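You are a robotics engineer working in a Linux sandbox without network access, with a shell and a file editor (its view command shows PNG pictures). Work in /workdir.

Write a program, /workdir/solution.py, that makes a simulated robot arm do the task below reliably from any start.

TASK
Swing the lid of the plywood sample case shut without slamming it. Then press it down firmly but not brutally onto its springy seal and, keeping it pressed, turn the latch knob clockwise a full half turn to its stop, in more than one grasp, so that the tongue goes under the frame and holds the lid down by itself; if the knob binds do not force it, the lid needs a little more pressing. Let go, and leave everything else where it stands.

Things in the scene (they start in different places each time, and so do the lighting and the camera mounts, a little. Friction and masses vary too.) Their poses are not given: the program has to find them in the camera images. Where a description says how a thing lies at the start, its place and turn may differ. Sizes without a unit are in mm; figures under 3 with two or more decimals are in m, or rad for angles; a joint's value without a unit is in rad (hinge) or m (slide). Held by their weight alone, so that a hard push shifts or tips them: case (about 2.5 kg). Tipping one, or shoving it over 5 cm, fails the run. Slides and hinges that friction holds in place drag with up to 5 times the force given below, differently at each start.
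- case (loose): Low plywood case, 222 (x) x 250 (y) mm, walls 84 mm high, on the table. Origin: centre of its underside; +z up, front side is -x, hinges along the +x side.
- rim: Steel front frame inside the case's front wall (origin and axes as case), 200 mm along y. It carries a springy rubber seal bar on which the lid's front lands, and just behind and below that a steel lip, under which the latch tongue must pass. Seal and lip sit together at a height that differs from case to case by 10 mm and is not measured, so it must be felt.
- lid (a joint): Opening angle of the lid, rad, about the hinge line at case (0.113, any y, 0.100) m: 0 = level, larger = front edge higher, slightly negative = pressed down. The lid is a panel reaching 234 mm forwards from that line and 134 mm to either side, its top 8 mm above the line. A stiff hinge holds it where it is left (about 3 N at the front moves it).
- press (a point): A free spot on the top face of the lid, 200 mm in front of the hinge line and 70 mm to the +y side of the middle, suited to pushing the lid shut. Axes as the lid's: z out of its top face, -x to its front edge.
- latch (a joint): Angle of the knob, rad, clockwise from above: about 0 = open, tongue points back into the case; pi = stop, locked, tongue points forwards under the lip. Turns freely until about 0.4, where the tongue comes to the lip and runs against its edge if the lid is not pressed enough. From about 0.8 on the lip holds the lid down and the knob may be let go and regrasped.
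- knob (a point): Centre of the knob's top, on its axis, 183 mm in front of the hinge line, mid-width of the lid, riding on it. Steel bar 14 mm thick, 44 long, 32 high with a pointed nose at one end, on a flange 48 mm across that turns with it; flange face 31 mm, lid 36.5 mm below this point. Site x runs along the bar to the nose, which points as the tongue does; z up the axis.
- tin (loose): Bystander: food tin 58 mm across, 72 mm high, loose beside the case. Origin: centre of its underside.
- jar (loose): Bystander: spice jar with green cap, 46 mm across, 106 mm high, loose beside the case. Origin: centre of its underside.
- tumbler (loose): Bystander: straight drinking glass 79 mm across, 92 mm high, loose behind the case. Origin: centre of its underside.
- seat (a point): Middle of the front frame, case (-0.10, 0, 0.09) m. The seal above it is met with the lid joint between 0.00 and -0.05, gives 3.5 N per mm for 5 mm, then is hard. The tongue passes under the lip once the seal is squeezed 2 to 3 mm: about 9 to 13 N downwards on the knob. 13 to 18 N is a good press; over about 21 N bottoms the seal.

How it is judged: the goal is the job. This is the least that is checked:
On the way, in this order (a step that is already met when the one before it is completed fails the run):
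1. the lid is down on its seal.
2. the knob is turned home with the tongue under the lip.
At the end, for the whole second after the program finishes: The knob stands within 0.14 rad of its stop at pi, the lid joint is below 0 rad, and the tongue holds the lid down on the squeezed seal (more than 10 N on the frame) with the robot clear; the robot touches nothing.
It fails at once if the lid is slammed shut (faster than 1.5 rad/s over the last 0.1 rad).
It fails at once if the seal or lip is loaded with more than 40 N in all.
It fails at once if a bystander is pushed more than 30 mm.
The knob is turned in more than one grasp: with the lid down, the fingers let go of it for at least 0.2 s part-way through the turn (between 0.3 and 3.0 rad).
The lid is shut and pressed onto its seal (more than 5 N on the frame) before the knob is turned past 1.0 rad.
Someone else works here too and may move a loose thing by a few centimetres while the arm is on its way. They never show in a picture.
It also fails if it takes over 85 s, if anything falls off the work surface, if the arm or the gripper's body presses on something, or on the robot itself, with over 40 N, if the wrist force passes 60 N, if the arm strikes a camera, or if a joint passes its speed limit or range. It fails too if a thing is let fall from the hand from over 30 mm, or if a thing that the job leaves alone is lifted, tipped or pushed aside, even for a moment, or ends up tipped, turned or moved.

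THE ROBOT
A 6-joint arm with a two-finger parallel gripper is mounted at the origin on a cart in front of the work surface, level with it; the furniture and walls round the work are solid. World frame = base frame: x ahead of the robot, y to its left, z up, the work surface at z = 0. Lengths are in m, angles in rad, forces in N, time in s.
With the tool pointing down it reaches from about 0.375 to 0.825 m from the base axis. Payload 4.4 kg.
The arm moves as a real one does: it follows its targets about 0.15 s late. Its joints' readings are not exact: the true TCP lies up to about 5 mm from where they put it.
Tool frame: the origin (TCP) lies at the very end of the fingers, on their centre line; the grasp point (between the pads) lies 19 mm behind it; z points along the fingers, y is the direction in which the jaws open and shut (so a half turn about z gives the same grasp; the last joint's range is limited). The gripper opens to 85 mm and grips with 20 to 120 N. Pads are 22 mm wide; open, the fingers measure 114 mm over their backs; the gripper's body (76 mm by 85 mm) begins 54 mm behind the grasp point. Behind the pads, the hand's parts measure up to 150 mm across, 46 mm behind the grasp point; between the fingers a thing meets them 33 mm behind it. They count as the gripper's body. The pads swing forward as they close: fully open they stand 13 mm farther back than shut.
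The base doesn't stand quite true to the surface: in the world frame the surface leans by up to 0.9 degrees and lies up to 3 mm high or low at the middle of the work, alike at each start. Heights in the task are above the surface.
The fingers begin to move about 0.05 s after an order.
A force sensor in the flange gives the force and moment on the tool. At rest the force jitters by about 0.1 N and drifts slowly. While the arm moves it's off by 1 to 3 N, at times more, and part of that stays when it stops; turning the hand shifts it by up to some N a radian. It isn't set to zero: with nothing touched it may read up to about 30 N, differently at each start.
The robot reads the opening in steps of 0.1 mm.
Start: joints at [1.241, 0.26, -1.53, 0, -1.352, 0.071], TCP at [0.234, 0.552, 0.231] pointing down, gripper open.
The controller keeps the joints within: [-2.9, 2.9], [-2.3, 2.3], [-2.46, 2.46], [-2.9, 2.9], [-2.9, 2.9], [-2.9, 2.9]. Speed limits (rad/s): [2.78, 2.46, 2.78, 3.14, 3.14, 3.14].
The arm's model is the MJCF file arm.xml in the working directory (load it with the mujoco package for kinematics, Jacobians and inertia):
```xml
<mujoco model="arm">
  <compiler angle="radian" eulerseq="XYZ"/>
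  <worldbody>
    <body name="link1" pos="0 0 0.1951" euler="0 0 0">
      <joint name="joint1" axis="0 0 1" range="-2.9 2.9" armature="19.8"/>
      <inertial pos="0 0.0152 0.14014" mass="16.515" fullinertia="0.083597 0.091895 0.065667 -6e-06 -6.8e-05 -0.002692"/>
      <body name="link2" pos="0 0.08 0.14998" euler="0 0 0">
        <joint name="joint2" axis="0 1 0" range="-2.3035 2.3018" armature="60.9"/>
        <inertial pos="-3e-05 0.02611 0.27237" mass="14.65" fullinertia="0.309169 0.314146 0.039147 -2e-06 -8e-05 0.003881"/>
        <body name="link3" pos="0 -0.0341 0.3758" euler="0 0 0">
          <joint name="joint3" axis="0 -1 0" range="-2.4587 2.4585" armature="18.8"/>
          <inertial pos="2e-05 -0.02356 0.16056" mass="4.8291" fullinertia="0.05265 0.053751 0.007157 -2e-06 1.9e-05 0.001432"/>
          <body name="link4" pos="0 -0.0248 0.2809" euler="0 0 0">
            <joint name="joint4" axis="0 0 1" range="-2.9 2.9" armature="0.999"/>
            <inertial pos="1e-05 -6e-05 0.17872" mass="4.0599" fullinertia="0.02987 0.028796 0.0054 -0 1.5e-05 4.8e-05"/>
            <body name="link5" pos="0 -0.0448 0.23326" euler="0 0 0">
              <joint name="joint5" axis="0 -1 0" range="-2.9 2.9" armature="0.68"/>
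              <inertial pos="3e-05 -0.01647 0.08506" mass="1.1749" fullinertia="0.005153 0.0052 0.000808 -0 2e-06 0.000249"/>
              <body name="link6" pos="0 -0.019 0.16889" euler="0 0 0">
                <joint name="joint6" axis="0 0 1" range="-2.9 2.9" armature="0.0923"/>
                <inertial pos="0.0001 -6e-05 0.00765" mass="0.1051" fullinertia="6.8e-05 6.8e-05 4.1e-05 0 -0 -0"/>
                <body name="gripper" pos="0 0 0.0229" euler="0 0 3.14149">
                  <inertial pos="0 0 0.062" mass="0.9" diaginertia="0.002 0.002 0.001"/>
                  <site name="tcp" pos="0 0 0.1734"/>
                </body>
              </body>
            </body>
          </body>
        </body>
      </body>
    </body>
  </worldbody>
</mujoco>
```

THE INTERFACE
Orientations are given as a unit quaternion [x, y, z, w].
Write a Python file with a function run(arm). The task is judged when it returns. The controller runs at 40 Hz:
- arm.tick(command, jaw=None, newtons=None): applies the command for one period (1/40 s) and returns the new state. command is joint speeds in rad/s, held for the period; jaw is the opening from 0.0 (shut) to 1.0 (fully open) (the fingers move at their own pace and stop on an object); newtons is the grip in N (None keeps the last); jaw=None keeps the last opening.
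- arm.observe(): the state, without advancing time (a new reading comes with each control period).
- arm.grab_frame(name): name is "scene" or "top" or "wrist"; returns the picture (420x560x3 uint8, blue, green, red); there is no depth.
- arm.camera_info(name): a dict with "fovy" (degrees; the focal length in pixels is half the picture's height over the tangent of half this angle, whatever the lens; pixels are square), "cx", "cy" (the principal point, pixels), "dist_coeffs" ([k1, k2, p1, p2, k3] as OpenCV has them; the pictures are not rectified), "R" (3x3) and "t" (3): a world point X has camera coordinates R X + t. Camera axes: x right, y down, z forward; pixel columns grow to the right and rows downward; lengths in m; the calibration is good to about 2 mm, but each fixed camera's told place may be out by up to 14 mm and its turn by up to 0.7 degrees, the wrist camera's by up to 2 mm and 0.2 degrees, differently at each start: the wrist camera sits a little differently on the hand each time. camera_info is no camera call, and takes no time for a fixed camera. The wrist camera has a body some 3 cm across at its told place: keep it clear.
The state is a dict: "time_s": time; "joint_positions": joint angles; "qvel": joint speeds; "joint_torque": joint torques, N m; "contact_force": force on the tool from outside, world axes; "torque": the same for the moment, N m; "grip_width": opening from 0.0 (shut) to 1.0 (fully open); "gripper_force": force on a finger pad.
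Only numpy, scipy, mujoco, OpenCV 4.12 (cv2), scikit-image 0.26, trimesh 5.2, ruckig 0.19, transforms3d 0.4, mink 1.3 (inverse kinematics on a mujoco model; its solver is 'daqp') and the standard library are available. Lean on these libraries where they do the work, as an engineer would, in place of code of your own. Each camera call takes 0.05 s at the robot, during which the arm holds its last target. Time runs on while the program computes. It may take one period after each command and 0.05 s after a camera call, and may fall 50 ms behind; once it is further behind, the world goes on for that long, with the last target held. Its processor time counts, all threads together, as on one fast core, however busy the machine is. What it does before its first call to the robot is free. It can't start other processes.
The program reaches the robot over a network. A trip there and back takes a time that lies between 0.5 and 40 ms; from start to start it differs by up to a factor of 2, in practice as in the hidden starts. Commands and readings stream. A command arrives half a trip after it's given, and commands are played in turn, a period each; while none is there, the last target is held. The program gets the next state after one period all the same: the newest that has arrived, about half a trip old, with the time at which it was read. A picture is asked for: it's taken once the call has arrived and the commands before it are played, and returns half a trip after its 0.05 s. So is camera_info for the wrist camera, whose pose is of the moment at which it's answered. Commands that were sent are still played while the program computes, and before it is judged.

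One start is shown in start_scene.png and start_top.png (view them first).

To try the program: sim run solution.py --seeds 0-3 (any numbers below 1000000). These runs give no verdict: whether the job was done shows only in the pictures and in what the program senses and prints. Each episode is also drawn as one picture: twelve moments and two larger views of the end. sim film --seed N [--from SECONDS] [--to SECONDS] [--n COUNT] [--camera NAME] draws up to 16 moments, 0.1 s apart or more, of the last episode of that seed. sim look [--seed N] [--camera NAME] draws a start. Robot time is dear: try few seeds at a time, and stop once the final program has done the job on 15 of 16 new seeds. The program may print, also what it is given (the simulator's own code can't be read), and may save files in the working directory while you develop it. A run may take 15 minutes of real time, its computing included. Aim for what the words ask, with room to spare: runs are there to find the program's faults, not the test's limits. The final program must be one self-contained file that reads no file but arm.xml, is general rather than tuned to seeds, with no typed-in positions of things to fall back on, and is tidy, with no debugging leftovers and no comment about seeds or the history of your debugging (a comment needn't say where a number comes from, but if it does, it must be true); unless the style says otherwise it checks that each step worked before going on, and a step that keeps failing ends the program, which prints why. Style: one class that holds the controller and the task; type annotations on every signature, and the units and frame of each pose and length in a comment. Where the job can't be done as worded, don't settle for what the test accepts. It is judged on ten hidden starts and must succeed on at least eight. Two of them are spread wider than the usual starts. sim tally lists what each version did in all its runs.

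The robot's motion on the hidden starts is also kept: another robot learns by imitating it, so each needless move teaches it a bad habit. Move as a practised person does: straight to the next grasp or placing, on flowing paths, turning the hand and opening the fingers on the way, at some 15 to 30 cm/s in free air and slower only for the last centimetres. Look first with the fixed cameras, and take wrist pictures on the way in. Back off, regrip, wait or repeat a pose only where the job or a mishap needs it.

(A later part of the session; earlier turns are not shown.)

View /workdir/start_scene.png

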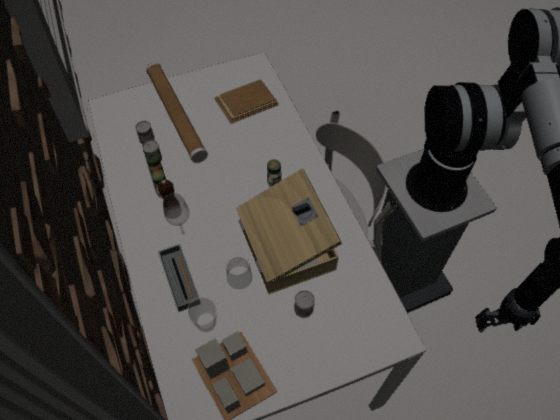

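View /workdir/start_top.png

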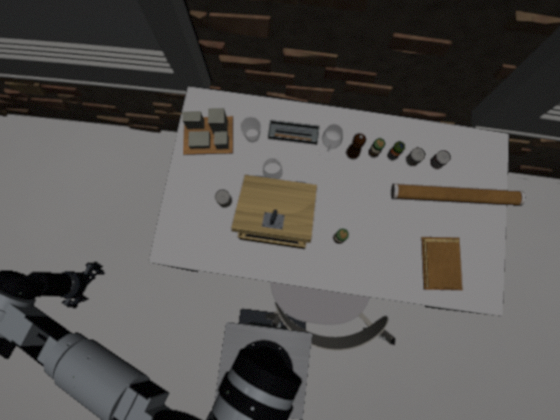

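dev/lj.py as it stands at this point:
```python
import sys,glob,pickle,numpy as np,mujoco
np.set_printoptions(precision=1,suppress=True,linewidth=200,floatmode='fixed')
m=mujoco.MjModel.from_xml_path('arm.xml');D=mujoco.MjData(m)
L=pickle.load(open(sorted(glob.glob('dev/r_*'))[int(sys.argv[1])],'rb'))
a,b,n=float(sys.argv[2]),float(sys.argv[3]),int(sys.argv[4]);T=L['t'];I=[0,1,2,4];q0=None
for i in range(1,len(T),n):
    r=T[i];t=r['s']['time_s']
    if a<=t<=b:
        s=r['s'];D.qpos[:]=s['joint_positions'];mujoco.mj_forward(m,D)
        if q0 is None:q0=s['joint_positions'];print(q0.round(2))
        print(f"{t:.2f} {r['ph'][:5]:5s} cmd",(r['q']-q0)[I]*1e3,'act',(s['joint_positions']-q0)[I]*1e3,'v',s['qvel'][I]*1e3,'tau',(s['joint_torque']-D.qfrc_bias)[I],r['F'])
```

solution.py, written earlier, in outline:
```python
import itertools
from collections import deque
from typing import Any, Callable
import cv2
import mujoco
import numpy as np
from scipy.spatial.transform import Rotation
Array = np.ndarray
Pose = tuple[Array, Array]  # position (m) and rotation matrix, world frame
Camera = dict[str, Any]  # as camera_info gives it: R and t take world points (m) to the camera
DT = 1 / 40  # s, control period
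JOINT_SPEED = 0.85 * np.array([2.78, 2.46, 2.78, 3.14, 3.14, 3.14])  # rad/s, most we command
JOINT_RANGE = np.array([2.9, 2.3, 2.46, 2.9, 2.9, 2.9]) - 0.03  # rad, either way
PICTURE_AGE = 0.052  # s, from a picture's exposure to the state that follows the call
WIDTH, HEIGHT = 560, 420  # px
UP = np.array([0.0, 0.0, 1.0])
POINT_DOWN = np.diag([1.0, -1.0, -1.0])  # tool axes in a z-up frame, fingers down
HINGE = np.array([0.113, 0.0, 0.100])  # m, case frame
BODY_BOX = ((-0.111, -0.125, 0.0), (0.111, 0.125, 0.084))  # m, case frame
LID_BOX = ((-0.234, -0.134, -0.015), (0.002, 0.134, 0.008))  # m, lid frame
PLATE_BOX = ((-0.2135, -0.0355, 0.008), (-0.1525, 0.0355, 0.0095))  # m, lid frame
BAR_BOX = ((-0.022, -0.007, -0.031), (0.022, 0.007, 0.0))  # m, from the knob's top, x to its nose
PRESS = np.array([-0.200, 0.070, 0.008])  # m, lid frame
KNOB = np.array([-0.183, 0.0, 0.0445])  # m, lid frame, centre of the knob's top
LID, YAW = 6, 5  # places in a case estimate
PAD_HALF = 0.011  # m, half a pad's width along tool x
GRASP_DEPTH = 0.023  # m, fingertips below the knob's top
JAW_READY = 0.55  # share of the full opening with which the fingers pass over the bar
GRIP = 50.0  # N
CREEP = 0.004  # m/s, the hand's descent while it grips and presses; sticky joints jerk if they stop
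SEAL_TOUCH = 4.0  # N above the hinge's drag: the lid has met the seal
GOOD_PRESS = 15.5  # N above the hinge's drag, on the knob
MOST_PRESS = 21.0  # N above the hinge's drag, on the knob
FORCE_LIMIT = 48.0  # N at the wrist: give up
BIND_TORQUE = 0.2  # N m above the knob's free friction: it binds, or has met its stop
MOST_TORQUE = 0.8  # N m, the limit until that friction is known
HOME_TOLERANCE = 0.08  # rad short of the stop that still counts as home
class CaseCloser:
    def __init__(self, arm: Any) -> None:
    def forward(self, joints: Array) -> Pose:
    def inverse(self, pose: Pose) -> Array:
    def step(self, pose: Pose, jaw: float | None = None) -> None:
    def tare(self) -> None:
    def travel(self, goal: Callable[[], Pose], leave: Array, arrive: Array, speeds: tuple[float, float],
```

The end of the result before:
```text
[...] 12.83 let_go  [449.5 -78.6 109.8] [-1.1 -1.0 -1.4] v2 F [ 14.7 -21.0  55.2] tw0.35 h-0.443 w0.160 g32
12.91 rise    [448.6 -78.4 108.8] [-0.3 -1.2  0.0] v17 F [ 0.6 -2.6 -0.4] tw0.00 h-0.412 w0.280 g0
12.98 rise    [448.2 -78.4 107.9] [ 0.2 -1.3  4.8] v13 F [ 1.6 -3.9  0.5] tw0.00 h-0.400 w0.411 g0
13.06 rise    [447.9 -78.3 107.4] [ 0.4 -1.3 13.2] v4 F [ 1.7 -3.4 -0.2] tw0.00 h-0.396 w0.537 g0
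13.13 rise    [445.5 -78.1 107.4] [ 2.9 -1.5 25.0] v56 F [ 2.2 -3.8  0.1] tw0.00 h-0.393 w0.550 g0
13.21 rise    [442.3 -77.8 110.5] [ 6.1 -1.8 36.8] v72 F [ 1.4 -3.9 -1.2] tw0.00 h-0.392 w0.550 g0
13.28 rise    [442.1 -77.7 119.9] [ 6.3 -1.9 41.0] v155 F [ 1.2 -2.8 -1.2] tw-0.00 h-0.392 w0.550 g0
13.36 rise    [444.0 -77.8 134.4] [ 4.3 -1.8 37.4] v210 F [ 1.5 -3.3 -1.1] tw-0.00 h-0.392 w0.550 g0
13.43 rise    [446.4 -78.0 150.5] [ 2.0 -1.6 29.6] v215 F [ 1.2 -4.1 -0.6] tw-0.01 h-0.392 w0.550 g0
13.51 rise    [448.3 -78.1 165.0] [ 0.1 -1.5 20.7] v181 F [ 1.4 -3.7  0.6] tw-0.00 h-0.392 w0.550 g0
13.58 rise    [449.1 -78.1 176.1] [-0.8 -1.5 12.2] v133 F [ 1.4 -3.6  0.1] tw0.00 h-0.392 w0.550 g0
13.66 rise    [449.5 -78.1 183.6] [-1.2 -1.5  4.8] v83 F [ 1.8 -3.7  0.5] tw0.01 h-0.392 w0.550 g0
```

```bash
cd /workdir; python dev/lj.py -1 11.2 13 2; cat > dev/ov.py <<'E'
import sys,glob,pickle,numpy as np,cv2
sys.path.insert(0,'.');import solution as S
C=S.CaseCloser.__new__(S.CaseCloser);tiles=[]
for f in sorted(glob.glob('dev/r_*'))[-3:]:
    L=pickle.load(open(f,'rb'))
    for p in [p for p in L['pics'] if len(p)>2][2:4]:
        im,ph,cam,g,e=p;z=4
        o=cv2.resize(im,None,fx=z,fy=z,interpolation=cv2.INTER_CUBIC)
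        a=np.linspace(0,6.28,40);c=np.c_[np.cos(a),np.sin(a),0*a]
        pts=np.vstack([S.KNOB-[0,0,.031]+.024*c,S.KNOB+.001*c,C.corners(S.PLATE_BOX)])
        uv=C.pixels(cam,e,pts,np.full(len(pts),True))
        for q in np.vstack([uv,C.outline(cam,e,True)[2]]):cv2.circle(o,tuple(np.round((q+.5)*z-.5).astype(int)),2,(0,0,255),-1)
        u,v=(uv[:40].mean(0)*z).astype(int);tiles.append(cv2.getRectSubPix(o,(600,600),(float(u),float(v))))
while len(tiles)<6:tiles.append(tiles[0]*0)
cv2.imwrite('dev/o.png',np.vstack([np.hstack(tiles[:3]),np.hstack(tiles[3:])]))
E
python dev/ov.py
```

View /workdir/dev/o.png

```text
[ 0.2  0.1 -2.0 -0.0 -1.0 -0.3]
11.23 unwin cmd [ 1.9 -2.7  6.1 -3.0] act [0.0 0.0 0.0 0.0] v [-1.1 -0.6  0.8  0.8] tau [ 20.7 -25.6  23.0  -5.3] [-2.5  0.3  0.1]
11.28 unwin cmd [ 1.9 -2.2  5.9 -2.2] act [-0.0  0.0  0.0  0.0] v [ 0.9  0.7 -1.4 -1.3] tau [ 20.7 -22.2  22.3  -4.7] [-2.5  0.3  0.2]
11.33 unwin cmd [ 1.9 -1.6  5.7 -1.4] act [-0.0  0.0  0.0  0.0] v [ 1.1  2.1 -3.8  1.2] tau [ 20.7 -18.3  21.4  -3.9] [-3.3  0.4  0.3]
11.38 unwin cmd [ 1.9 -0.9  5.4 -0.4] act [-0.0 -0.0  0.0  0.0] v [-0.2 -2.7 -0.7 -0.5] tau [ 20.6 -13.8  20.5  -2.9] [-3.3  0.2  0.3]
11.43 unwin cmd [ 1.9 -0.2  5.1  0.5] act [-0.0 -0.0  0.0  0.0] v [-0.0  0.2 -2.1 -1.3] tau [20.6 -8.8 19.4 -1.9] [-4.2 -0.4 -0.4]
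11.48 unwin cmd [1.9 0.6 4.9 1.6] act [-0.0 -0.0 -0.0  0.0] v [-1.7 -0.1  0.2 -1.4] tau [20.5 -3.4 18.2 -0.7] [-4.6 -0.8 -0.5]
11.53 unwin cmd [1.9 1.4 4.6 2.7] act [-0.0  0.0  0.0 -0.0] v [ 0.3 -1.0  1.4  0.8] tau [20.5  2.3 17.0  0.5] [-4.6 -1.4 -0.5]
11.58 unwin cmd [1.8 2.2 4.3 3.8] act [-0.0 -0.0  0.0  0.0] v [ 0.1  0.1 -2.1  0.4] tau [20.4  8.5 15.7  1.9] [-5.1 -1.4 -0.1]
11.63 unwin cmd [1.8 3.1 4.0 5.0] act [-0.0 -0.0 -0.0  0.0] v [-0.3  1.4  0.5  1.4] tau [20.4 14.9 14.3  3.3] [-5.6 -1.3 -0.2]
11.68 unwin cmd [1.8 4.0 3.6 6.2] act [-0.0 -0.0  0.0  0.0] v [-1.6  0.1 -0.1 -1.9] tau [20.3 21.6 12.8  4.8] [-6.0 -2.3 -0.3]
11.73 unwin cmd [1.8 4.9 3.3 7.4] act [-0.0  0.0  0.0  0.0] v [-0.8  2.8 -1.8 -0.2] tau [20.3 28.5 11.3  6.4] [-5.6 -2.4 -0.7]
11.78 grasp cmd [1.8 5.4 3.1 8.2] act [-0.0 -0.0  0.0  0.0] v [ 0.3 -3.1  1.1 -0.9] tau [20.2 35.6  9.8  8.0] [-5.4 -2.1 -0.6]
11.83 grasp cmd [1.8 5.7 2.9 8.6] act [-0.0 -0.0  0.0  1.5] v [ 1.4  1.4 -0.9 45.2] tau [20.1 42.6  8.3  6.4] [-0.4 -0.1  0.6]
11.88 grasp cmd [1.8 6.0 2.8 9.1] act [0.0 0.2 0.0 3.0] v [ 0.4  8.1 -4.2 17.4] tau [20.1 41.4  7.0  6.3] [-0.1  0.2  0.5]
11.93 grasp cmd [1.8 6.3 2.7 9.5] act [-0.0  0.6  0.0  4.1] v [-1.5 13.6  1.8 26.3] tau [22.1 42.4 10.0  6.6] [-0.1  0.3  0.1]
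11.98 grasp cmd [1.8 6.6 2.6 9.9] act [-0.0  1.4  0.0  5.5] v [-1.2 14.7 -1.2 26.5] tau [24.2 40.9 12.9  6.4] [ 0.0 -0.0  0.1]
12.03 grasp cmd [ 1.8  7.0  2.5 10.3] act [0.0 2.4 0.0 6.6] v [ 1.7 25.5  1.3 18.2] tau [25.5 38.0 15.8  6.4] [-0.0 -0.3 -0.1]
12.08 grasp cmd [ 1.7  7.3  2.5 10.7] act [ 0.2  3.4  0.4 10.8] v [ 5.4 21.6  6.0 13.2] tau [23.6 37.7 12.5  0.4] [10.0 -2.5  9.3]
12.13 grasp cmd [ 1.7  7.8  2.6 11.1] act [ 0.5  4.1  0.6 10.7] v [ 6.9 10.6  2.2  2.6] tau [20.8 37.3 14.1  2.7] [ 0.4 -1.9 17.6]
12.18 press cmd [ 1.6  8.1  2.5 11.5] act [ 0.7  4.5  0.6 10.8] v [-0.7  6.7 -1.2  1.1] tau [22.2 39.8 14.0  3.3] [-1.3 -5.0 21.4]
12.23 turn  cmd [ 1.6  8.1  2.5 11.5] act [ 0.7  4.8  0.6 10.8] v [-3.2  4.2  1.9  2.3] tau [22.4 43.0 14.1  3.8] [ 1.0 -5.7 22.4]
12.28 turn  cmd [ 1.5  8.2  2.5 11.5] act [ 0.7  5.0  0.6 10.8] v [-3.6  4.0 -1.2  0.7] tau [22.2 44.7 13.8  4.4] [ 2.2 -5.4 23.1]
12.33 turn  cmd [ 1.4  8.2  2.6 11.5] act [ 0.7  5.1  0.7 10.9] v [0.1 2.4 2.8 0.5] tau [21.8 45.0 13.8  4.7] [ 3.1 -5.3 23.6]
12.38 turn  cmd [ 1.3  8.3  2.6 11.5] act [ 0.7  5.1  0.7 10.9] v [ 1.6  2.1  1.8 -2.0] tau [21.4 45.4 13.9  4.9] [ 3.8 -5.2 23.6]
12.43 turn  cmd [ 1.2  8.4  2.7 11.5] act [ 0.7  5.2  0.7 10.9] v [-0.8 -1.1 -0.2 -0.8] tau [20.9 46.0 14.1  5.0] [ 5.0 -5.4 24.1]
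12.48 turn  cmd [ 1.1  8.5  2.9 11.5] act [ 0.7  5.2  0.7 11.3] v [-1.6  0.6 -1.0 13.1] tau [20.4 46.7 14.4  3.9] [ 6.2 -5.7 24.2]
12.53 turn  cmd [ 1.0  8.6  3.0 11.4] act [ 0.7  5.2  0.7 11.6] v [-2.9  1.0  2.3 10.3] tau [19.8 47.4 14.9  3.9] [ 5.8 -7.0 23.8]
12.58 turn  cmd [ 0.8  8.8  3.2 11.4] act [ 0.7  5.2  0.7 12.0] v [ 0.1 -0.7 -2.0  6.6] tau [19.2 48.4 15.5  3.4] [ 8.4 -8.7 22.6]
12.63 turn  cmd [ 0.6  9.0  3.5 11.4] act [ 0.7  5.2  0.7 12.4] v [-0.6 -0.0  4.6  8.5] tau [18.4 49.4 16.2  2.8] [ 9.7 -7.4 21.4]
12.68 turn  cmd [ 0.5  9.2  3.8 11.4] act [ 0.7  5.2  0.8 12.6] v [ 2.0 -1.1  8.2 -4.8] tau [17.4 50.8 14.8  2.6] [10.2 -7.8 20.0]
12.73 turn  cmd [ 0.3  9.5  4.0 11.3] act [ 0.7  5.3  1.1 12.6] v [-3.1  4.4  7.9  2.9] tau [16.3 49.4 14.6  2.6] [ 8.4 -7.5 15.6]
12.78 turn  cmd [ 0.1  9.7  4.2 11.3] act [ 0.7  5.6  1.3 12.6] v [ 1.4  9.2  6.9 -3.7] tau [15.2 46.1 14.8  2.5] [ 8.1 -7.3 14.9]
12.83 turn  cmd [-0.1  9.9  4.5 11.3] act [ 0.7  6.0  1.7 12.6] v [-0.3  8.5  7.6 -1.1] tau [14.1 44.5 13.2  2.5] [10.0 -8.7 18.0]
12.88 turn  cmd [-0.3 10.1  4.7 11.3] act [ 0.7  6.4  2.1 12.6] v [0.7 6.2 8.9 0.5] tau [13.0 43.8 12.3  2.5] [  9.2 -10.6  19.7]
12.93 turn  cmd [-0.6 10.4  5.0 11.3] act [ 0.7  6.7  2.5 12.6] v [ 0.2  7.4  3.7 -0.5] tau [11.9 43.8 12.5  2.5] [  8.4 -11.9  20.8]
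12.98 turn  cmd [-0.9 10.6  5.2 11.2] act [ 0.7  7.0  2.7 12.6] v [1.5 6.1 4.9 1.3] tau [10.6 44.5 12.6  2.4] [  8.6 -13.0  22.5]
```

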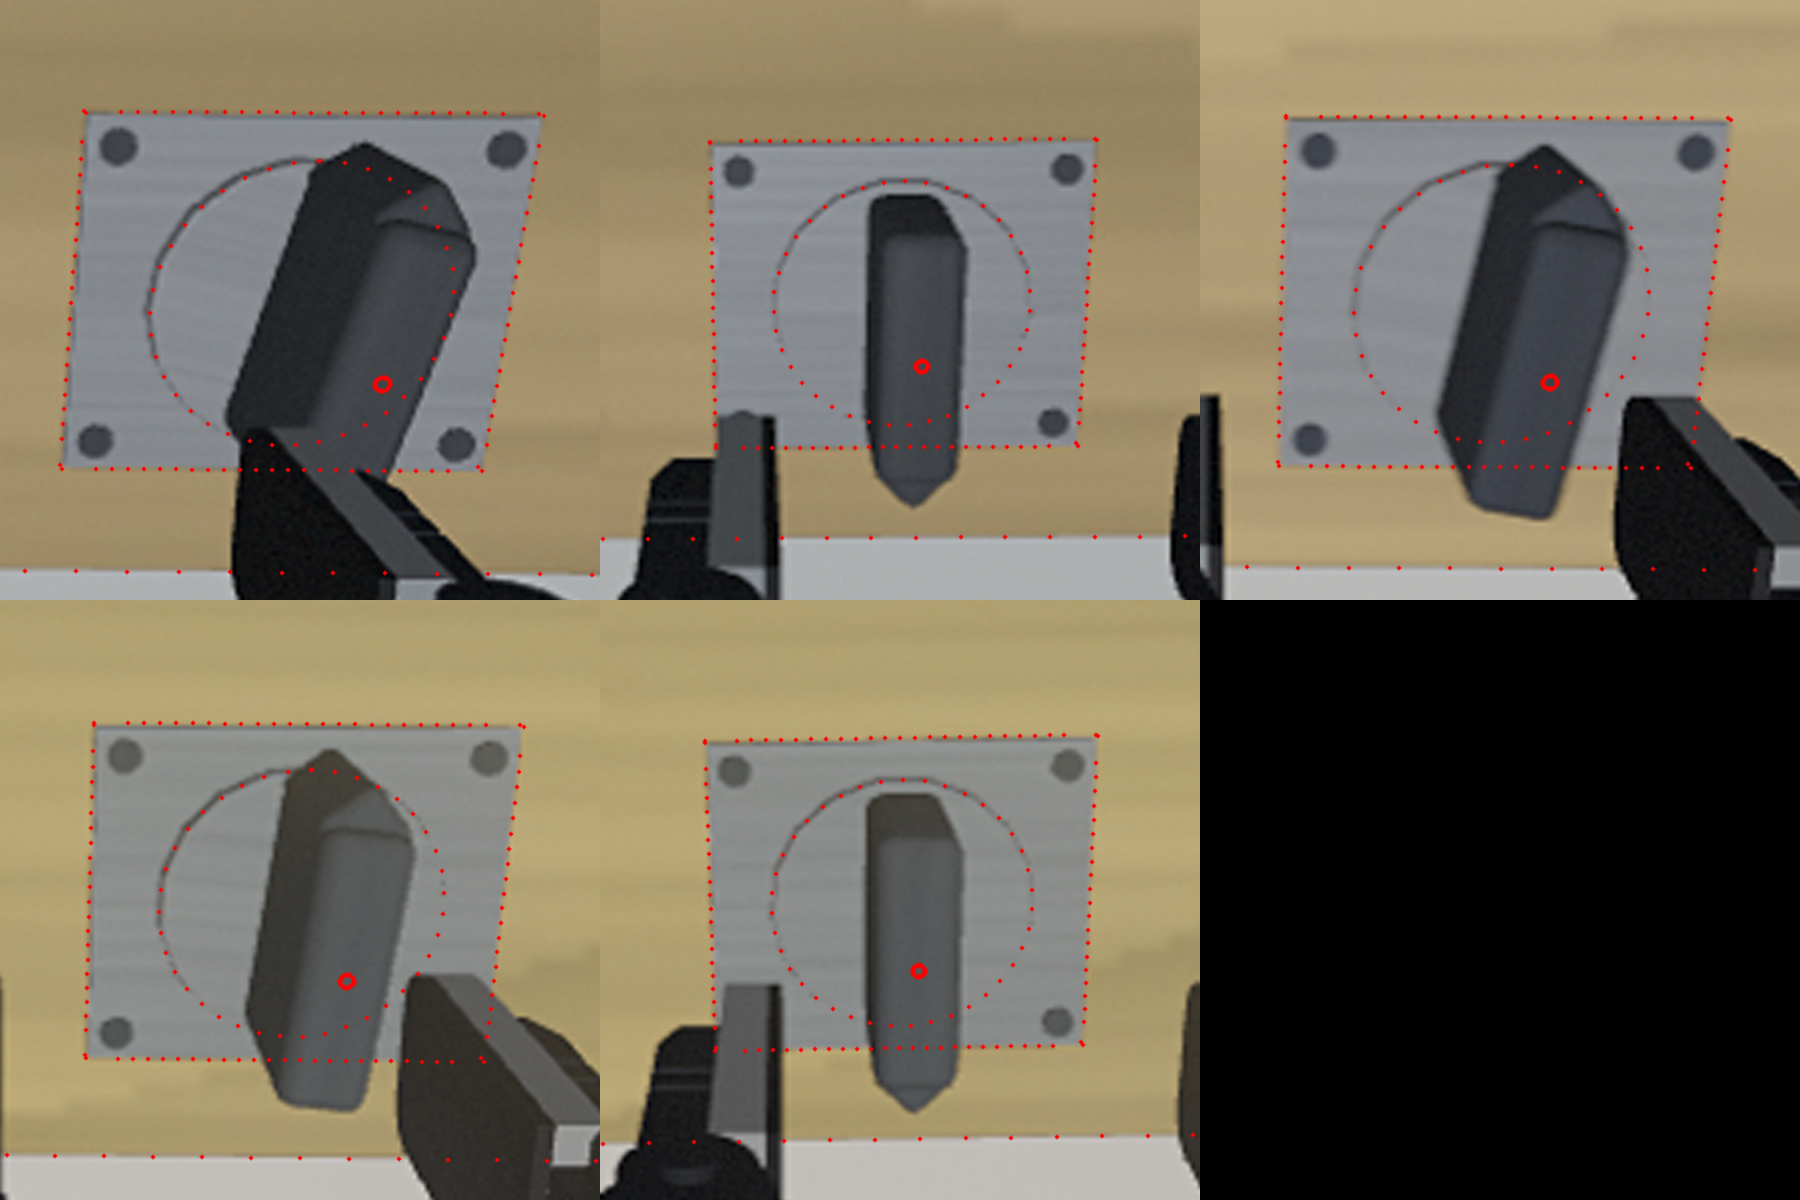

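```bash
cd /workdir; python dev/lj.py -2 11.2 13.1 2; cat > dev/t4.py <<'E'
import sys,glob,pickle,numpy as np
np.set_printoptions(precision=2,suppress=True,linewidth=200,floatmode='fixed')
for k,a,b in((-2,5.9,13.2),(-1,11.7,14.8)):
  L=pickle.load(open(sorted(glob.glob('dev/r_*'))[k],'rb'));z=None
  for r in L['t'][::4]:
    s=r['s'];t=s['time_s']
    if a<t<b and r['ph']!='unwind':
        W=np.array([s['contact_force'],s['torque']])@r['R']
        if r['ph'] in('grasp','reach_knob') and s['grip_width']>.27 or z is None:z=W
        print(f"{t:.2f} {r['ph'][:5]} h{r['hand']:.2f}",W[0]-z[0],W[1]-z[1],'tilt',r['R'][:2,2]*1e3,'q4',round((r['q']-s['joint_positions'])[3]*1e3,1))
E
python dev/t4.py
```

```text
[-0.1 -0.0 -2.1  0.0 -1.1 -1.6]
11.23 unwin cmd [ 1.5  6.3 -0.0  5.9] act [0.0 0.0 0.0 0.0] v [ 0.9 -0.3 -0.8  2.3] tau [ 20.0  25.0 -17.4   6.5] [-4.9 -0.8  0.5]
11.28 unwin cmd [ 1.5  7.2 -0.4  7.2] act [ 0.0 -0.0 -0.0  0.0] v [ 1.0  0.8 -1.8  7.4] tau [ 20.0  31.9 -19.4   8.1] [-5.0 -0.2  0.5]
11.33 grasp cmd [ 1.5  7.4 -0.6  7.7] act [ 0.0 -0.0  0.0  1.8] v [ 1.5  0.2  0.6 39.2] tau [ 20.1  38.9 -21.4   6.3] [-0.8 -0.1  0.1]
11.38 grasp cmd [ 1.5  7.7 -0.8  8.1] act [0.0 0.1 0.0 3.3] v [ 1.4  6.3  2.7 23.9] tau [ 20.2  42.0 -23.2   6.4] [-0.4 -0.1 -0.5]
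11.43 grasp cmd [ 1.5  8.0 -0.9  8.6] act [0.0 0.4 0.0 4.3] v [-0.3  6.9  0.3 17.7] tau [ 21.0  42.8 -24.3   6.6] [-0.2  0.1  0.1]
11.48 grasp cmd [ 1.5  8.3 -1.1  9.0] act [0.0 1.1 0.0 5.4] v [ 2.5 17.1  2.7 23.9] tau [ 22.8  43.8 -25.0   6.5] [ 0.0  0.2 -0.0]
11.53 grasp cmd [ 1.5  8.6 -1.2  9.5] act [0.0 2.2 0.0 6.4] v [-1.9 20.8  0.6 19.6] tau [ 24.5  41.6 -25.8   6.4] [ 0.3 -0.0 -0.1]
11.58 grasp cmd [ 1.5  8.9 -1.4  9.9] act [0.0 3.5 0.0 7.2] v [ 1.5 29.4 -0.5 11.8] tau [ 25.4  37.7 -26.7   6.5] [ 0.1  0.2 -0.5]
11.63 grasp cmd [ 1.5  9.3 -1.4 10.4] act [0.4 4.9 0.1 9.5] v [ 5.6 27.1  8.9  8.5] tau [ 20.3  34.7 -27.6   4.2] [6.7 1.4 8.7]
11.68 grasp cmd [ 1.5  9.8 -1.4 10.8] act [0.7 5.8 0.2 9.6] v [ 7.1 15.2  5.2  1.0] tau [ 20.9  33.2 -28.3   5.2] [ 3.0 -3.3 17.8]
11.73 press cmd [ 1.5 10.1 -1.5 11.3] act [ 0.8  6.5  0.2 10.1] v [ 1.4 12.2 -1.7 10.6] tau [ 22.6  36.1 -28.8   4.6] [ 4.5 -7.1 20.3]
11.78 turn  cmd [ 1.4 10.3 -1.4 11.3] act [ 0.8  6.8  0.2 10.3] v [-1.3  7.5 -0.9  4.2] tau [ 22.7  39.7 -29.0   5.3] [ 2.6 -7.2 22.0]
11.83 turn  cmd [ 1.3 10.4 -1.3 11.3] act [ 0.8  7.0  0.2 10.5] v [ 3.9  2.1 -2.1  4.7] tau [ 22.4  42.4 -29.1   5.6] [ 2.0 -7.3 22.9]
11.88 turn  cmd [ 1.1 10.4 -1.2 11.3] act [ 0.8  7.1  0.2 10.6] v [-0.7  2.2 -1.2 -0.2] tau [ 21.7  43.3 -28.8   5.9] [ 0.9 -7.1 23.4]
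11.93 turn  cmd [ 1.0 10.5 -1.2 11.3] act [ 0.8  7.2  0.2 10.7] v [-1.0  4.1 -1.5  4.7] tau [ 21.0  43.5 -28.5   5.9] [ 0.4 -6.7 23.7]
11.98 turn  cmd [ 0.9 10.5 -1.1 11.3] act [ 0.8  7.3  0.2 10.9] v [ 0.2  2.3 -1.7  2.1] tau [ 20.3  43.5 -28.2   5.7] [ 0.5 -5.9 24.1]
12.03 turn  cmd [ 0.9 10.6 -1.1 11.3] act [ 0.8  7.3  0.2 11.2] v [ 0.4  1.3 -2.1  4.3] tau [ 19.7  43.6 -27.9   5.3] [ 1.5 -6.1 23.8]
12.08 turn  cmd [ 0.8 10.6 -1.0 11.3] act [ 0.8  7.4  0.2 11.6] v [0.1 1.1 4.7 5.5] tau [ 19.2  43.9 -27.7   4.7] [ 3.0 -5.8 23.0]
12.13 turn  cmd [ 0.7 10.7 -0.9 11.3] act [ 0.8  7.4  0.2 12.1] v [-0.1  0.2  2.5 10.7] tau [ 18.7  44.3 -27.5   4.0] [ 4.7 -5.0 22.6]
12.18 turn  cmd [ 0.6 10.8 -0.8 11.3] act [ 0.8  7.4  0.2 12.7] v [-0.1 -1.4  0.3 11.2] tau [ 18.2  44.9 -27.2   3.2] [ 7.3 -5.2 22.9]
12.23 turn  cmd [ 0.5 11.1 -0.6 11.3] act [ 0.8  7.4  0.3 13.4] v [ 0.9  1.4  4.1 12.2] tau [ 17.7  45.6 -26.8   2.3] [10.4 -6.8 22.4]
12.28 turn  cmd [ 0.4 11.4 -0.3 11.3] act [ 0.8  7.4  0.3 13.9] v [ 1.9 -1.1  1.1  2.6] tau [ 17.3  46.8 -26.2   2.0] [11.7 -7.7 22.1]
12.33 turn  cmd [ 0.3 11.8  0.1 11.3] act [ 0.8  7.4  0.3 13.9] v [-0.5 -0.7  0.9 -2.3] tau [ 16.7  48.6 -25.2   2.0] [12.4 -5.9 22.4]
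12.38 turn  cmd [ 0.2 12.1  0.5 11.3] act [ 0.8  7.4  0.3 13.9] v [-1.1 -1.3 -1.2  1.5] tau [ 16.0  51.1 -23.8   2.0] [12.7 -4.8 22.8]
12.43 turn  cmd [ 0.1 12.5  0.8 11.3] act [ 0.8  7.4  0.3 13.9] v [ 0.6 -2.0  1.6 -1.7] tau [ 15.2  53.9 -22.3   2.0] [12.3 -5.6 22.4]
12.48 turn  cmd [-0.0 12.8  1.2 11.3] act [ 0.8  7.5  0.3 13.9] v [ 0.5  6.1 -2.0 -3.9] tau [ 14.6  52.8 -20.5   2.0] [12.5 -6.9 22.6]
12.53 turn  cmd [-0.1 13.2  1.6 11.3] act [ 0.8  7.8  0.3 14.0] v [ 0.4  5.0 -2.6  0.1] tau [ 14.1  50.9 -18.8   2.0] [13.5 -8.1 26.3]
12.58 turn  cmd [-0.3 13.7  2.0 11.3] act [ 0.8  8.2  0.4 14.0] v [-0.3  5.9  0.9 -0.0] tau [ 13.5  51.1 -17.0   2.0] [ 14.9 -10.0  33.6]
12.63 turn  cmd [-0.5 14.2  2.5 11.3] act [ 0.8  8.5  0.5 14.3] v [-1.6  5.7 -0.5 19.4] tau [ 12.8  53.2 -15.2   0.9] [ 15.3 -13.1  40.9]
12.68 let_g cmd [-0.8 14.7  3.1 11.2] act [ 0.7  8.7  0.5 15.0] v [1.9 3.2 2.9 7.3] tau [ 11.8  56.1 -13.1   0.4] [ 14.5 -17.9  46.9]
12.73 let_g cmd [-1.2 15.2  3.6 11.2] act [ 0.7  8.8  0.5 15.0] v [-2.1 -2.7 -0.7  2.5] tau [ 10.5  59.1 -10.8   0.6] [ 14.2 -19.8  50.4]
12.78 let_g cmd [-1.2 15.2  3.6 11.2] act [ 0.7  8.9  0.5 15.0] v [-0.2  3.0  1.5  1.6] tau [ 8.7 61.7 -8.3  0.6] [ 14.4 -20.3  53.2]
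12.83 let_g cmd [-1.2 15.2  3.6 11.2] act [ 0.7  9.1  0.6 15.1] v [ 1.2  6.6 -2.9  0.6] tau [ 7.0 62.8 -6.2  0.5] [ 14.7 -21.0  55.2]
12.88 let_g cmd [-1.2 15.2  3.6 11.2] act [ 0.8  9.9  0.1 14.7] v [ 4.3 19.5 -7.4 -1.0] tau [ 6.5 48.9 -5.2  0.5] [ 5.4 -8.4 17.4]
12.93 rise  cmd [-1.2 13.3  4.6  8.3] act [ 0.8 11.2  0.0 14.6] v [-0.4 30.3 -4.2  0.9] tau [ 6.4 36.0 -4.8  0.6] [ 1.8 -3.7  0.7]
12.98 rise  cmd [-1.2  8.9  7.0  1.5] act [ 0.8 12.5 -0.0 14.6] v [-0.8 27.3  1.9  1.3] tau [ 4.2 28.5 -0.2 -0.7] [ 1.6 -3.9  0.5]
13.03 rise  cmd [-1.2  2.0 10.8 -9.3] act [ 0.8 13.5 -0.0 14.6] v [ 2.4 15.6  2.8 -0.5] tau [ 2.0 13.0  8.1 -3.9] [ 1.5 -3.5 -0.1]
13.08 rise  cmd [ -1.2  -7.1  16.3 -23.8] act [ 0.8 13.7  0.0 14.2] v [ -0.6   0.5   1.1 -56.2] tau [ -0.4 -16.0  22.5  -9.0] [ 2.2 -3.5 -0.2]
6.01 reach h0.00 [0.00 0.00 0.00] [0.00 0.00 0.00] tilt [24.33  5.48] q4 2.0
6.11 reach h0.06 [0.00 0.00 0.00] [0.00 0.00 0.00] tilt [19.20  5.75] q4 2.8
6.21 grasp h0.11 [0.00 0.00 0.00] [0.00 0.00 0.00] tilt [20.46  7.17] q4 1.2
6.31 grasp h0.12 [0.00 0.00 0.00] [0.00 0.00 0.00] tilt [18.21  7.86] q4 0.7
6.41 grasp h0.13 [0.00 0.00 0.00] [0.00 0.00 0.00] tilt [19.06  8.07] q4 0.4
6.51 grasp h0.13 [ -3.65  -7.58 -10.44] [ 1.21 -0.45  0.29] tilt [21.97  8.52] q4 -0.5
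6.61 press h0.13 [ -6.06   1.08 -11.33] [-0.12 -1.01  0.22] tilt [22.49  8.59] q4 -0.6
6.71 press h0.13 [-11.17   0.19 -12.01] [ 0.09 -2.06  0.21] tilt [22.81  8.58] q4 -0.6
6.81 press h0.13 [-11.14   0.34 -12.15] [ 0.09 -2.06  0.21] tilt [22.82  8.58] q4 -0.6
6.91 press h0.13 [-10.25   0.41 -14.18] [-0.06 -1.82  0.20] tilt [23.79  8.46] q4 -0.6
7.01 press h0.13 [ -8.40   0.71 -16.88] [-0.08 -1.47  0.20] tilt [24.26  8.40] q4 -0.5
7.11 press h0.13 [ -9.07   0.87 -18.02] [-0.08 -1.53  0.20] tilt [24.57  8.36] q4 -0.5
7.21 turn h0.13 [ -9.52   0.62 -19.53] [-0.09 -1.53  0.22] tilt [24.89  8.32] q4 -0.5
7.31 turn h0.13 [ -9.31   0.70 -20.84] [-0.10 -1.48  0.19] tilt [25.20  8.28] q4 -0.5
7.41 turn h0.15 [ -7.92   0.40 -21.49] [-0.05 -1.35 -0.27] tilt [25.71  8.22] q4 -0.5
7.51 turn h0.21 [ -4.41  -3.36 -20.41] [ 0.84 -0.74 -0.29] tilt [25.63  8.30] q4 -0.6
7.61 turn h0.28 [ -3.49  -9.28 -21.46] [ 2.02 -0.70 -0.32] tilt [25.61  8.40] q4 -0.7
7.71 turn h0.34 [ -4.29  -7.64 -20.67] [ 1.71 -0.83 -0.32] tilt [25.88  8.85] q4 -1.3
7.81 turn h0.38 [ -4.15 -11.06 -20.94] [ 2.41 -0.65 -0.33] tilt [25.87  8.90] q4 -1.3
7.91 turn h0.41 [ -2.73  -7.65 -10.56] [ 1.82 -0.60 -0.33] tilt [26.16  8.85] q4 -1.3
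8.01 turn h0.44 [ -2.15  -7.69 -11.45] [ 1.70 -0.61 -0.33] tilt [26.45  8.82] q4 -1.3
8.11 turn h0.48 [ -4.67 -10.18 -21.37] [ 2.19 -1.07 -0.33] tilt [27.08  8.78] q4 -1.4
8.21 turn h0.51 [ -4.35  -8.92 -16.43] [ 1.96 -0.95 -0.33] tilt [27.30  8.74] q4 -1.4
8.31 turn h0.55 [ -5.64 -11.78 -17.96] [ 2.50 -1.24 -0.34] tilt [27.48  8.77] q4 -1.4
8.41 turn h0.61 [ -4.75 -12.13 -17.76] [ 2.54 -1.31 -0.36] tilt [27.71  8.75] q4 -1.5
8.51 turn h0.72 [ -3.84  -8.71 -16.38] [ 2.00 -1.03 -0.34] tilt [28.08  8.67] q4 -1.4
8.61 turn h0.85 [ -4.10 -10.30 -15.27] [ 2.29 -1.32 -0.37] tilt [28.53  8.65] q4 -1.5
8.71 turn h0.99 [ -3.02  -9.60 -13.34] [ 2.19 -1.21 -0.37] tilt [28.97  8.59] q4 -1.5
8.81 turn h1.14 [ -1.65  -8.26 -14.96] [ 1.88 -1.20 -0.37] tilt [29.49  8.50] q4 -1.4
8.91 turn h1.27 [ -2.22  -9.71 -13.49] [ 2.17 -1.34 -0.39] tilt [29.96  8.47] q4 -1.4
9.01 turn h1.38 [ -1.84  -9.96 -13.38] [ 2.25 -1.21 -0.38] tilt [30.29  8.41] q4 -1.4
9.11 turn h1.47 [  0.79  -9.23 -13.23] [ 2.01 -0.74 -0.37] tilt [30.29  8.36] q4 -1.4
9.21 let_g h1.53 [ -0.40  -8.18 -13.00] [ 1.70 -1.10 -0.37] tilt [30.78  8.32] q4 -1.4
9.31 let_g h1.56 [ -1.01 -10.83 -12.90] [ 2.18 -1.19 -0.37] tilt [30.86  8.32] q4 -1.4
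11.31 grasp h-1.49 [0.00 0.00 0.00] [0.00 0.00 0.00] tilt [26.80  8.84] q4 -1.4
11.41 grasp h-1.54 [0.00 0.00 0.00] [0.00 0.00 0.00] tilt [29.69  8.56] q4 -1.4
11.51 grasp h-1.56 [0.00 0.00 0.00] [0.00 0.00 0.00] tilt [30.42  8.49] q4 -1.4
11.61 grasp h-1.56 [  3.12  18.55 -11.51] [-3.32  0.29 -0.13] tilt [30.76  8.44] q4 -1.3
11.71 press h-1.57 [ -7.63   6.09 -20.38] [-1.37 -1.57 -0.06] tilt [29.74  8.36] q4 -1.1
11.81 turn h-1.57 [ -7.08   1.83 -23.00] [-0.40 -1.50 -0.02] tilt [29.72  8.36] q4 -1.1
11.91 turn h-1.56 [ -6.42   0.43 -23.90] [-0.17 -1.41 -0.15] tilt [29.68  8.36] q4 -1.1
12.01 turn h-1.53 [ -5.99   1.85 -23.88] [-0.53 -1.22 -0.28] tilt [29.95  8.35] q4 -1.1
12.11 turn h-1.45 [ -3.99   5.16 -22.62] [-1.24 -0.99 -0.31] tilt [30.72  8.29] q4 -1.1
12.21 turn h-1.32 [ -4.66  11.78 -21.51] [-2.23 -0.77 -0.32] tilt [31.95  8.16] q4 -1.1
12.31 turn h-1.18 [ -0.60  14.65 -21.35] [-2.65 -0.06 -0.34] tilt [32.82  8.10] q4 -1.1
12.41 turn h-1.03 [  1.95  13.71 -21.86] [-2.52  0.48 -0.33] tilt [32.81  8.12] q4 -1.1
12.51 turn h-0.88 [  3.10  16.12 -26.13] [-2.72  0.70 -0.35] tilt [32.62  8.10] q4 -1.1
12.61 turn h-0.74 [  4.54  20.76 -40.57] [-3.60  1.08 -0.35] tilt [32.14  8.04] q4 -1.0
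12.71 let_g h-0.59 [  1.82  21.94 -51.21] [-3.89  0.41 -0.36] tilt [32.72  7.86] q4 -0.8
12.81 let_g h-0.46 [  4.03  25.32 -57.72] [-4.41  1.00 -0.35] tilt [32.54  7.82] q4 -0.8
12.91 rise h-0.41 [-0.75  3.84  0.49] [ 0.02 -0.05 -0.01] tilt [30.02  8.32] q4 -1.1
13.01 rise h-0.40 [ 0.00  3.53 -0.26] [ 0.01 -0.01 -0.00] tilt [27.63  8.53] q4 -1.2
13.11 rise h-0.39 [ 0.67  4.48 -0.43] [-0.01  0.02 -0.00] tilt [24.14  8.86] q4 -1.3
11.81 grasp h-1.51 [0.00 0.00 0.00] [0.00 0.00 0.00] tilt [52.87  0.87] q4 0.7
11.91 grasp h-1.55 [0.00 0.00 0.00] [0.00 0.00 0.00] tilt [55.48  1.42] q4 0.7
12.01 grasp h-1.56 [0.00 0.00 0.00] [0.00 0.00 0.00] tilt [56.49  1.64] q4 0.7
12.11 grasp h-1.57 [ -1.35  -4.82 -21.30] [ 0.81 -0.34 -0.07] tilt [59.80  2.08] q4 1.1
12.21 turn h-1.57 [ -5.10   2.95 -22.56] [-0.87 -1.13  0.01] tilt [59.08  1.85] q4 1.2
12.31 turn h-1.57 [ -4.39   4.92 -23.63] [-1.31 -0.99  0.02] tilt [58.83  1.79] q4 1.2
12.41 turn h-1.55 [ -3.96   6.92 -24.18] [-1.73 -0.83 -0.21] tilt [58.78  1.77] q4 1.2
12.51 turn h-1.49 [ -5.16   7.85 -24.50] [-1.86 -1.14 -0.20] tilt [59.33  1.85] q4 1.3
12.61 turn h-1.39 [ -2.83  12.10 -20.84] [-2.56 -0.65 -0.21] tilt [60.12  1.56] q4 1.8
12.71 turn h-1.25 [ -3.07  12.31 -14.27] [-2.36 -0.49 -0.20] tilt [60.78  1.55] q4 2.1
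12.81 turn h-1.11 [ -0.21  14.20 -17.74] [-2.67 -0.12 -0.20] tilt [60.80  1.53] q4 2.1
12.91 turn h-0.96 [ -2.49  15.35 -20.15] [-2.59 -0.47 -0.17] tilt [60.80  1.49] q4 2.2
13.01 turn h-0.81 [ -2.10  16.77 -23.37] [-2.72 -0.24 -0.16] tilt [60.84  1.49] q4 2.2
13.11 turn h-0.66 [  0.34  16.43 -22.68] [-2.71 -0.04 -0.16] tilt [60.90  1.49] q4 2.3
13.21 turn h-0.51 [  1.55  17.32 -24.86] [-2.74  0.10 -0.15] tilt [60.90  1.49] q4 2.3
13.31 turn h-0.38 [  2.46  17.42 -23.62] [-2.72  0.21 -0.14] tilt [60.84  1.47] q4 2.4
13.41 turn h-0.26 [  2.17  18.71 -25.13] [-2.79  0.28 -0.14] tilt [60.73  1.44] q4 2.4
13.51 turn h-0.17 [  2.34  19.02 -27.79] [-2.85  0.12 -0.13] tilt [60.67  1.42] q4 2.5
13.61 turn h-0.10 [  2.24  19.64 -27.99] [-2.89  0.08 -0.14] tilt [60.63  1.41] q4 2.6
13.71 turn h-0.06 [  2.35  19.21 -28.37] [-2.91  0.08 -0.14] tilt [60.61  1.41] q4 2.6
13.81 turn h-0.04 [  1.52  12.35 -28.53] [-1.44 -0.26 -0.12] tilt [60.59  1.50] q4 2.5
13.91 turn h-0.02 [ -1.29   5.65 -28.71] [-0.13 -0.63 -0.10] tilt [60.59  1.57] q4 2.4
14.01 turn h-0.01 [ -1.54   3.17 -29.46] [ 0.38 -0.79 -0.10] tilt [60.57  1.60] q4 2.4
14.11 turn h0.00 [ -2.04   2.82 -30.04] [ 0.47 -0.88 -0.09] tilt [60.57  1.60] q4 2.4
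14.21 turn h0.01 [ -1.85   2.84 -30.03] [ 0.37 -0.92 -0.10] tilt [60.56  1.59] q4 2.4
14.31 turn h0.03 [ -2.70   3.52 -29.97] [ 0.30 -0.95 -0.26] tilt [60.56  1.58] q4 2.4
14.41 let_g h0.04 [ -3.03   3.86 -29.81] [ 0.21 -0.93 -0.55] tilt [60.55  1.56] q4 2.4
14.51 let_g h0.04 [ -2.73   4.27 -29.35] [ 0.15 -0.94 -0.70] tilt [60.55  1.55] q4 2.4
14.61 let_g h0.03 [ 3.83  4.79 -0.78] [-0.06  0.00  0.07] tilt [60.32  1.55] q4 2.4
14.71 rise h0.03 [ 3.51  4.91 -0.46] [-0.07 -0.02  0.06] tilt [59.56  1.37] q4 2.4
```

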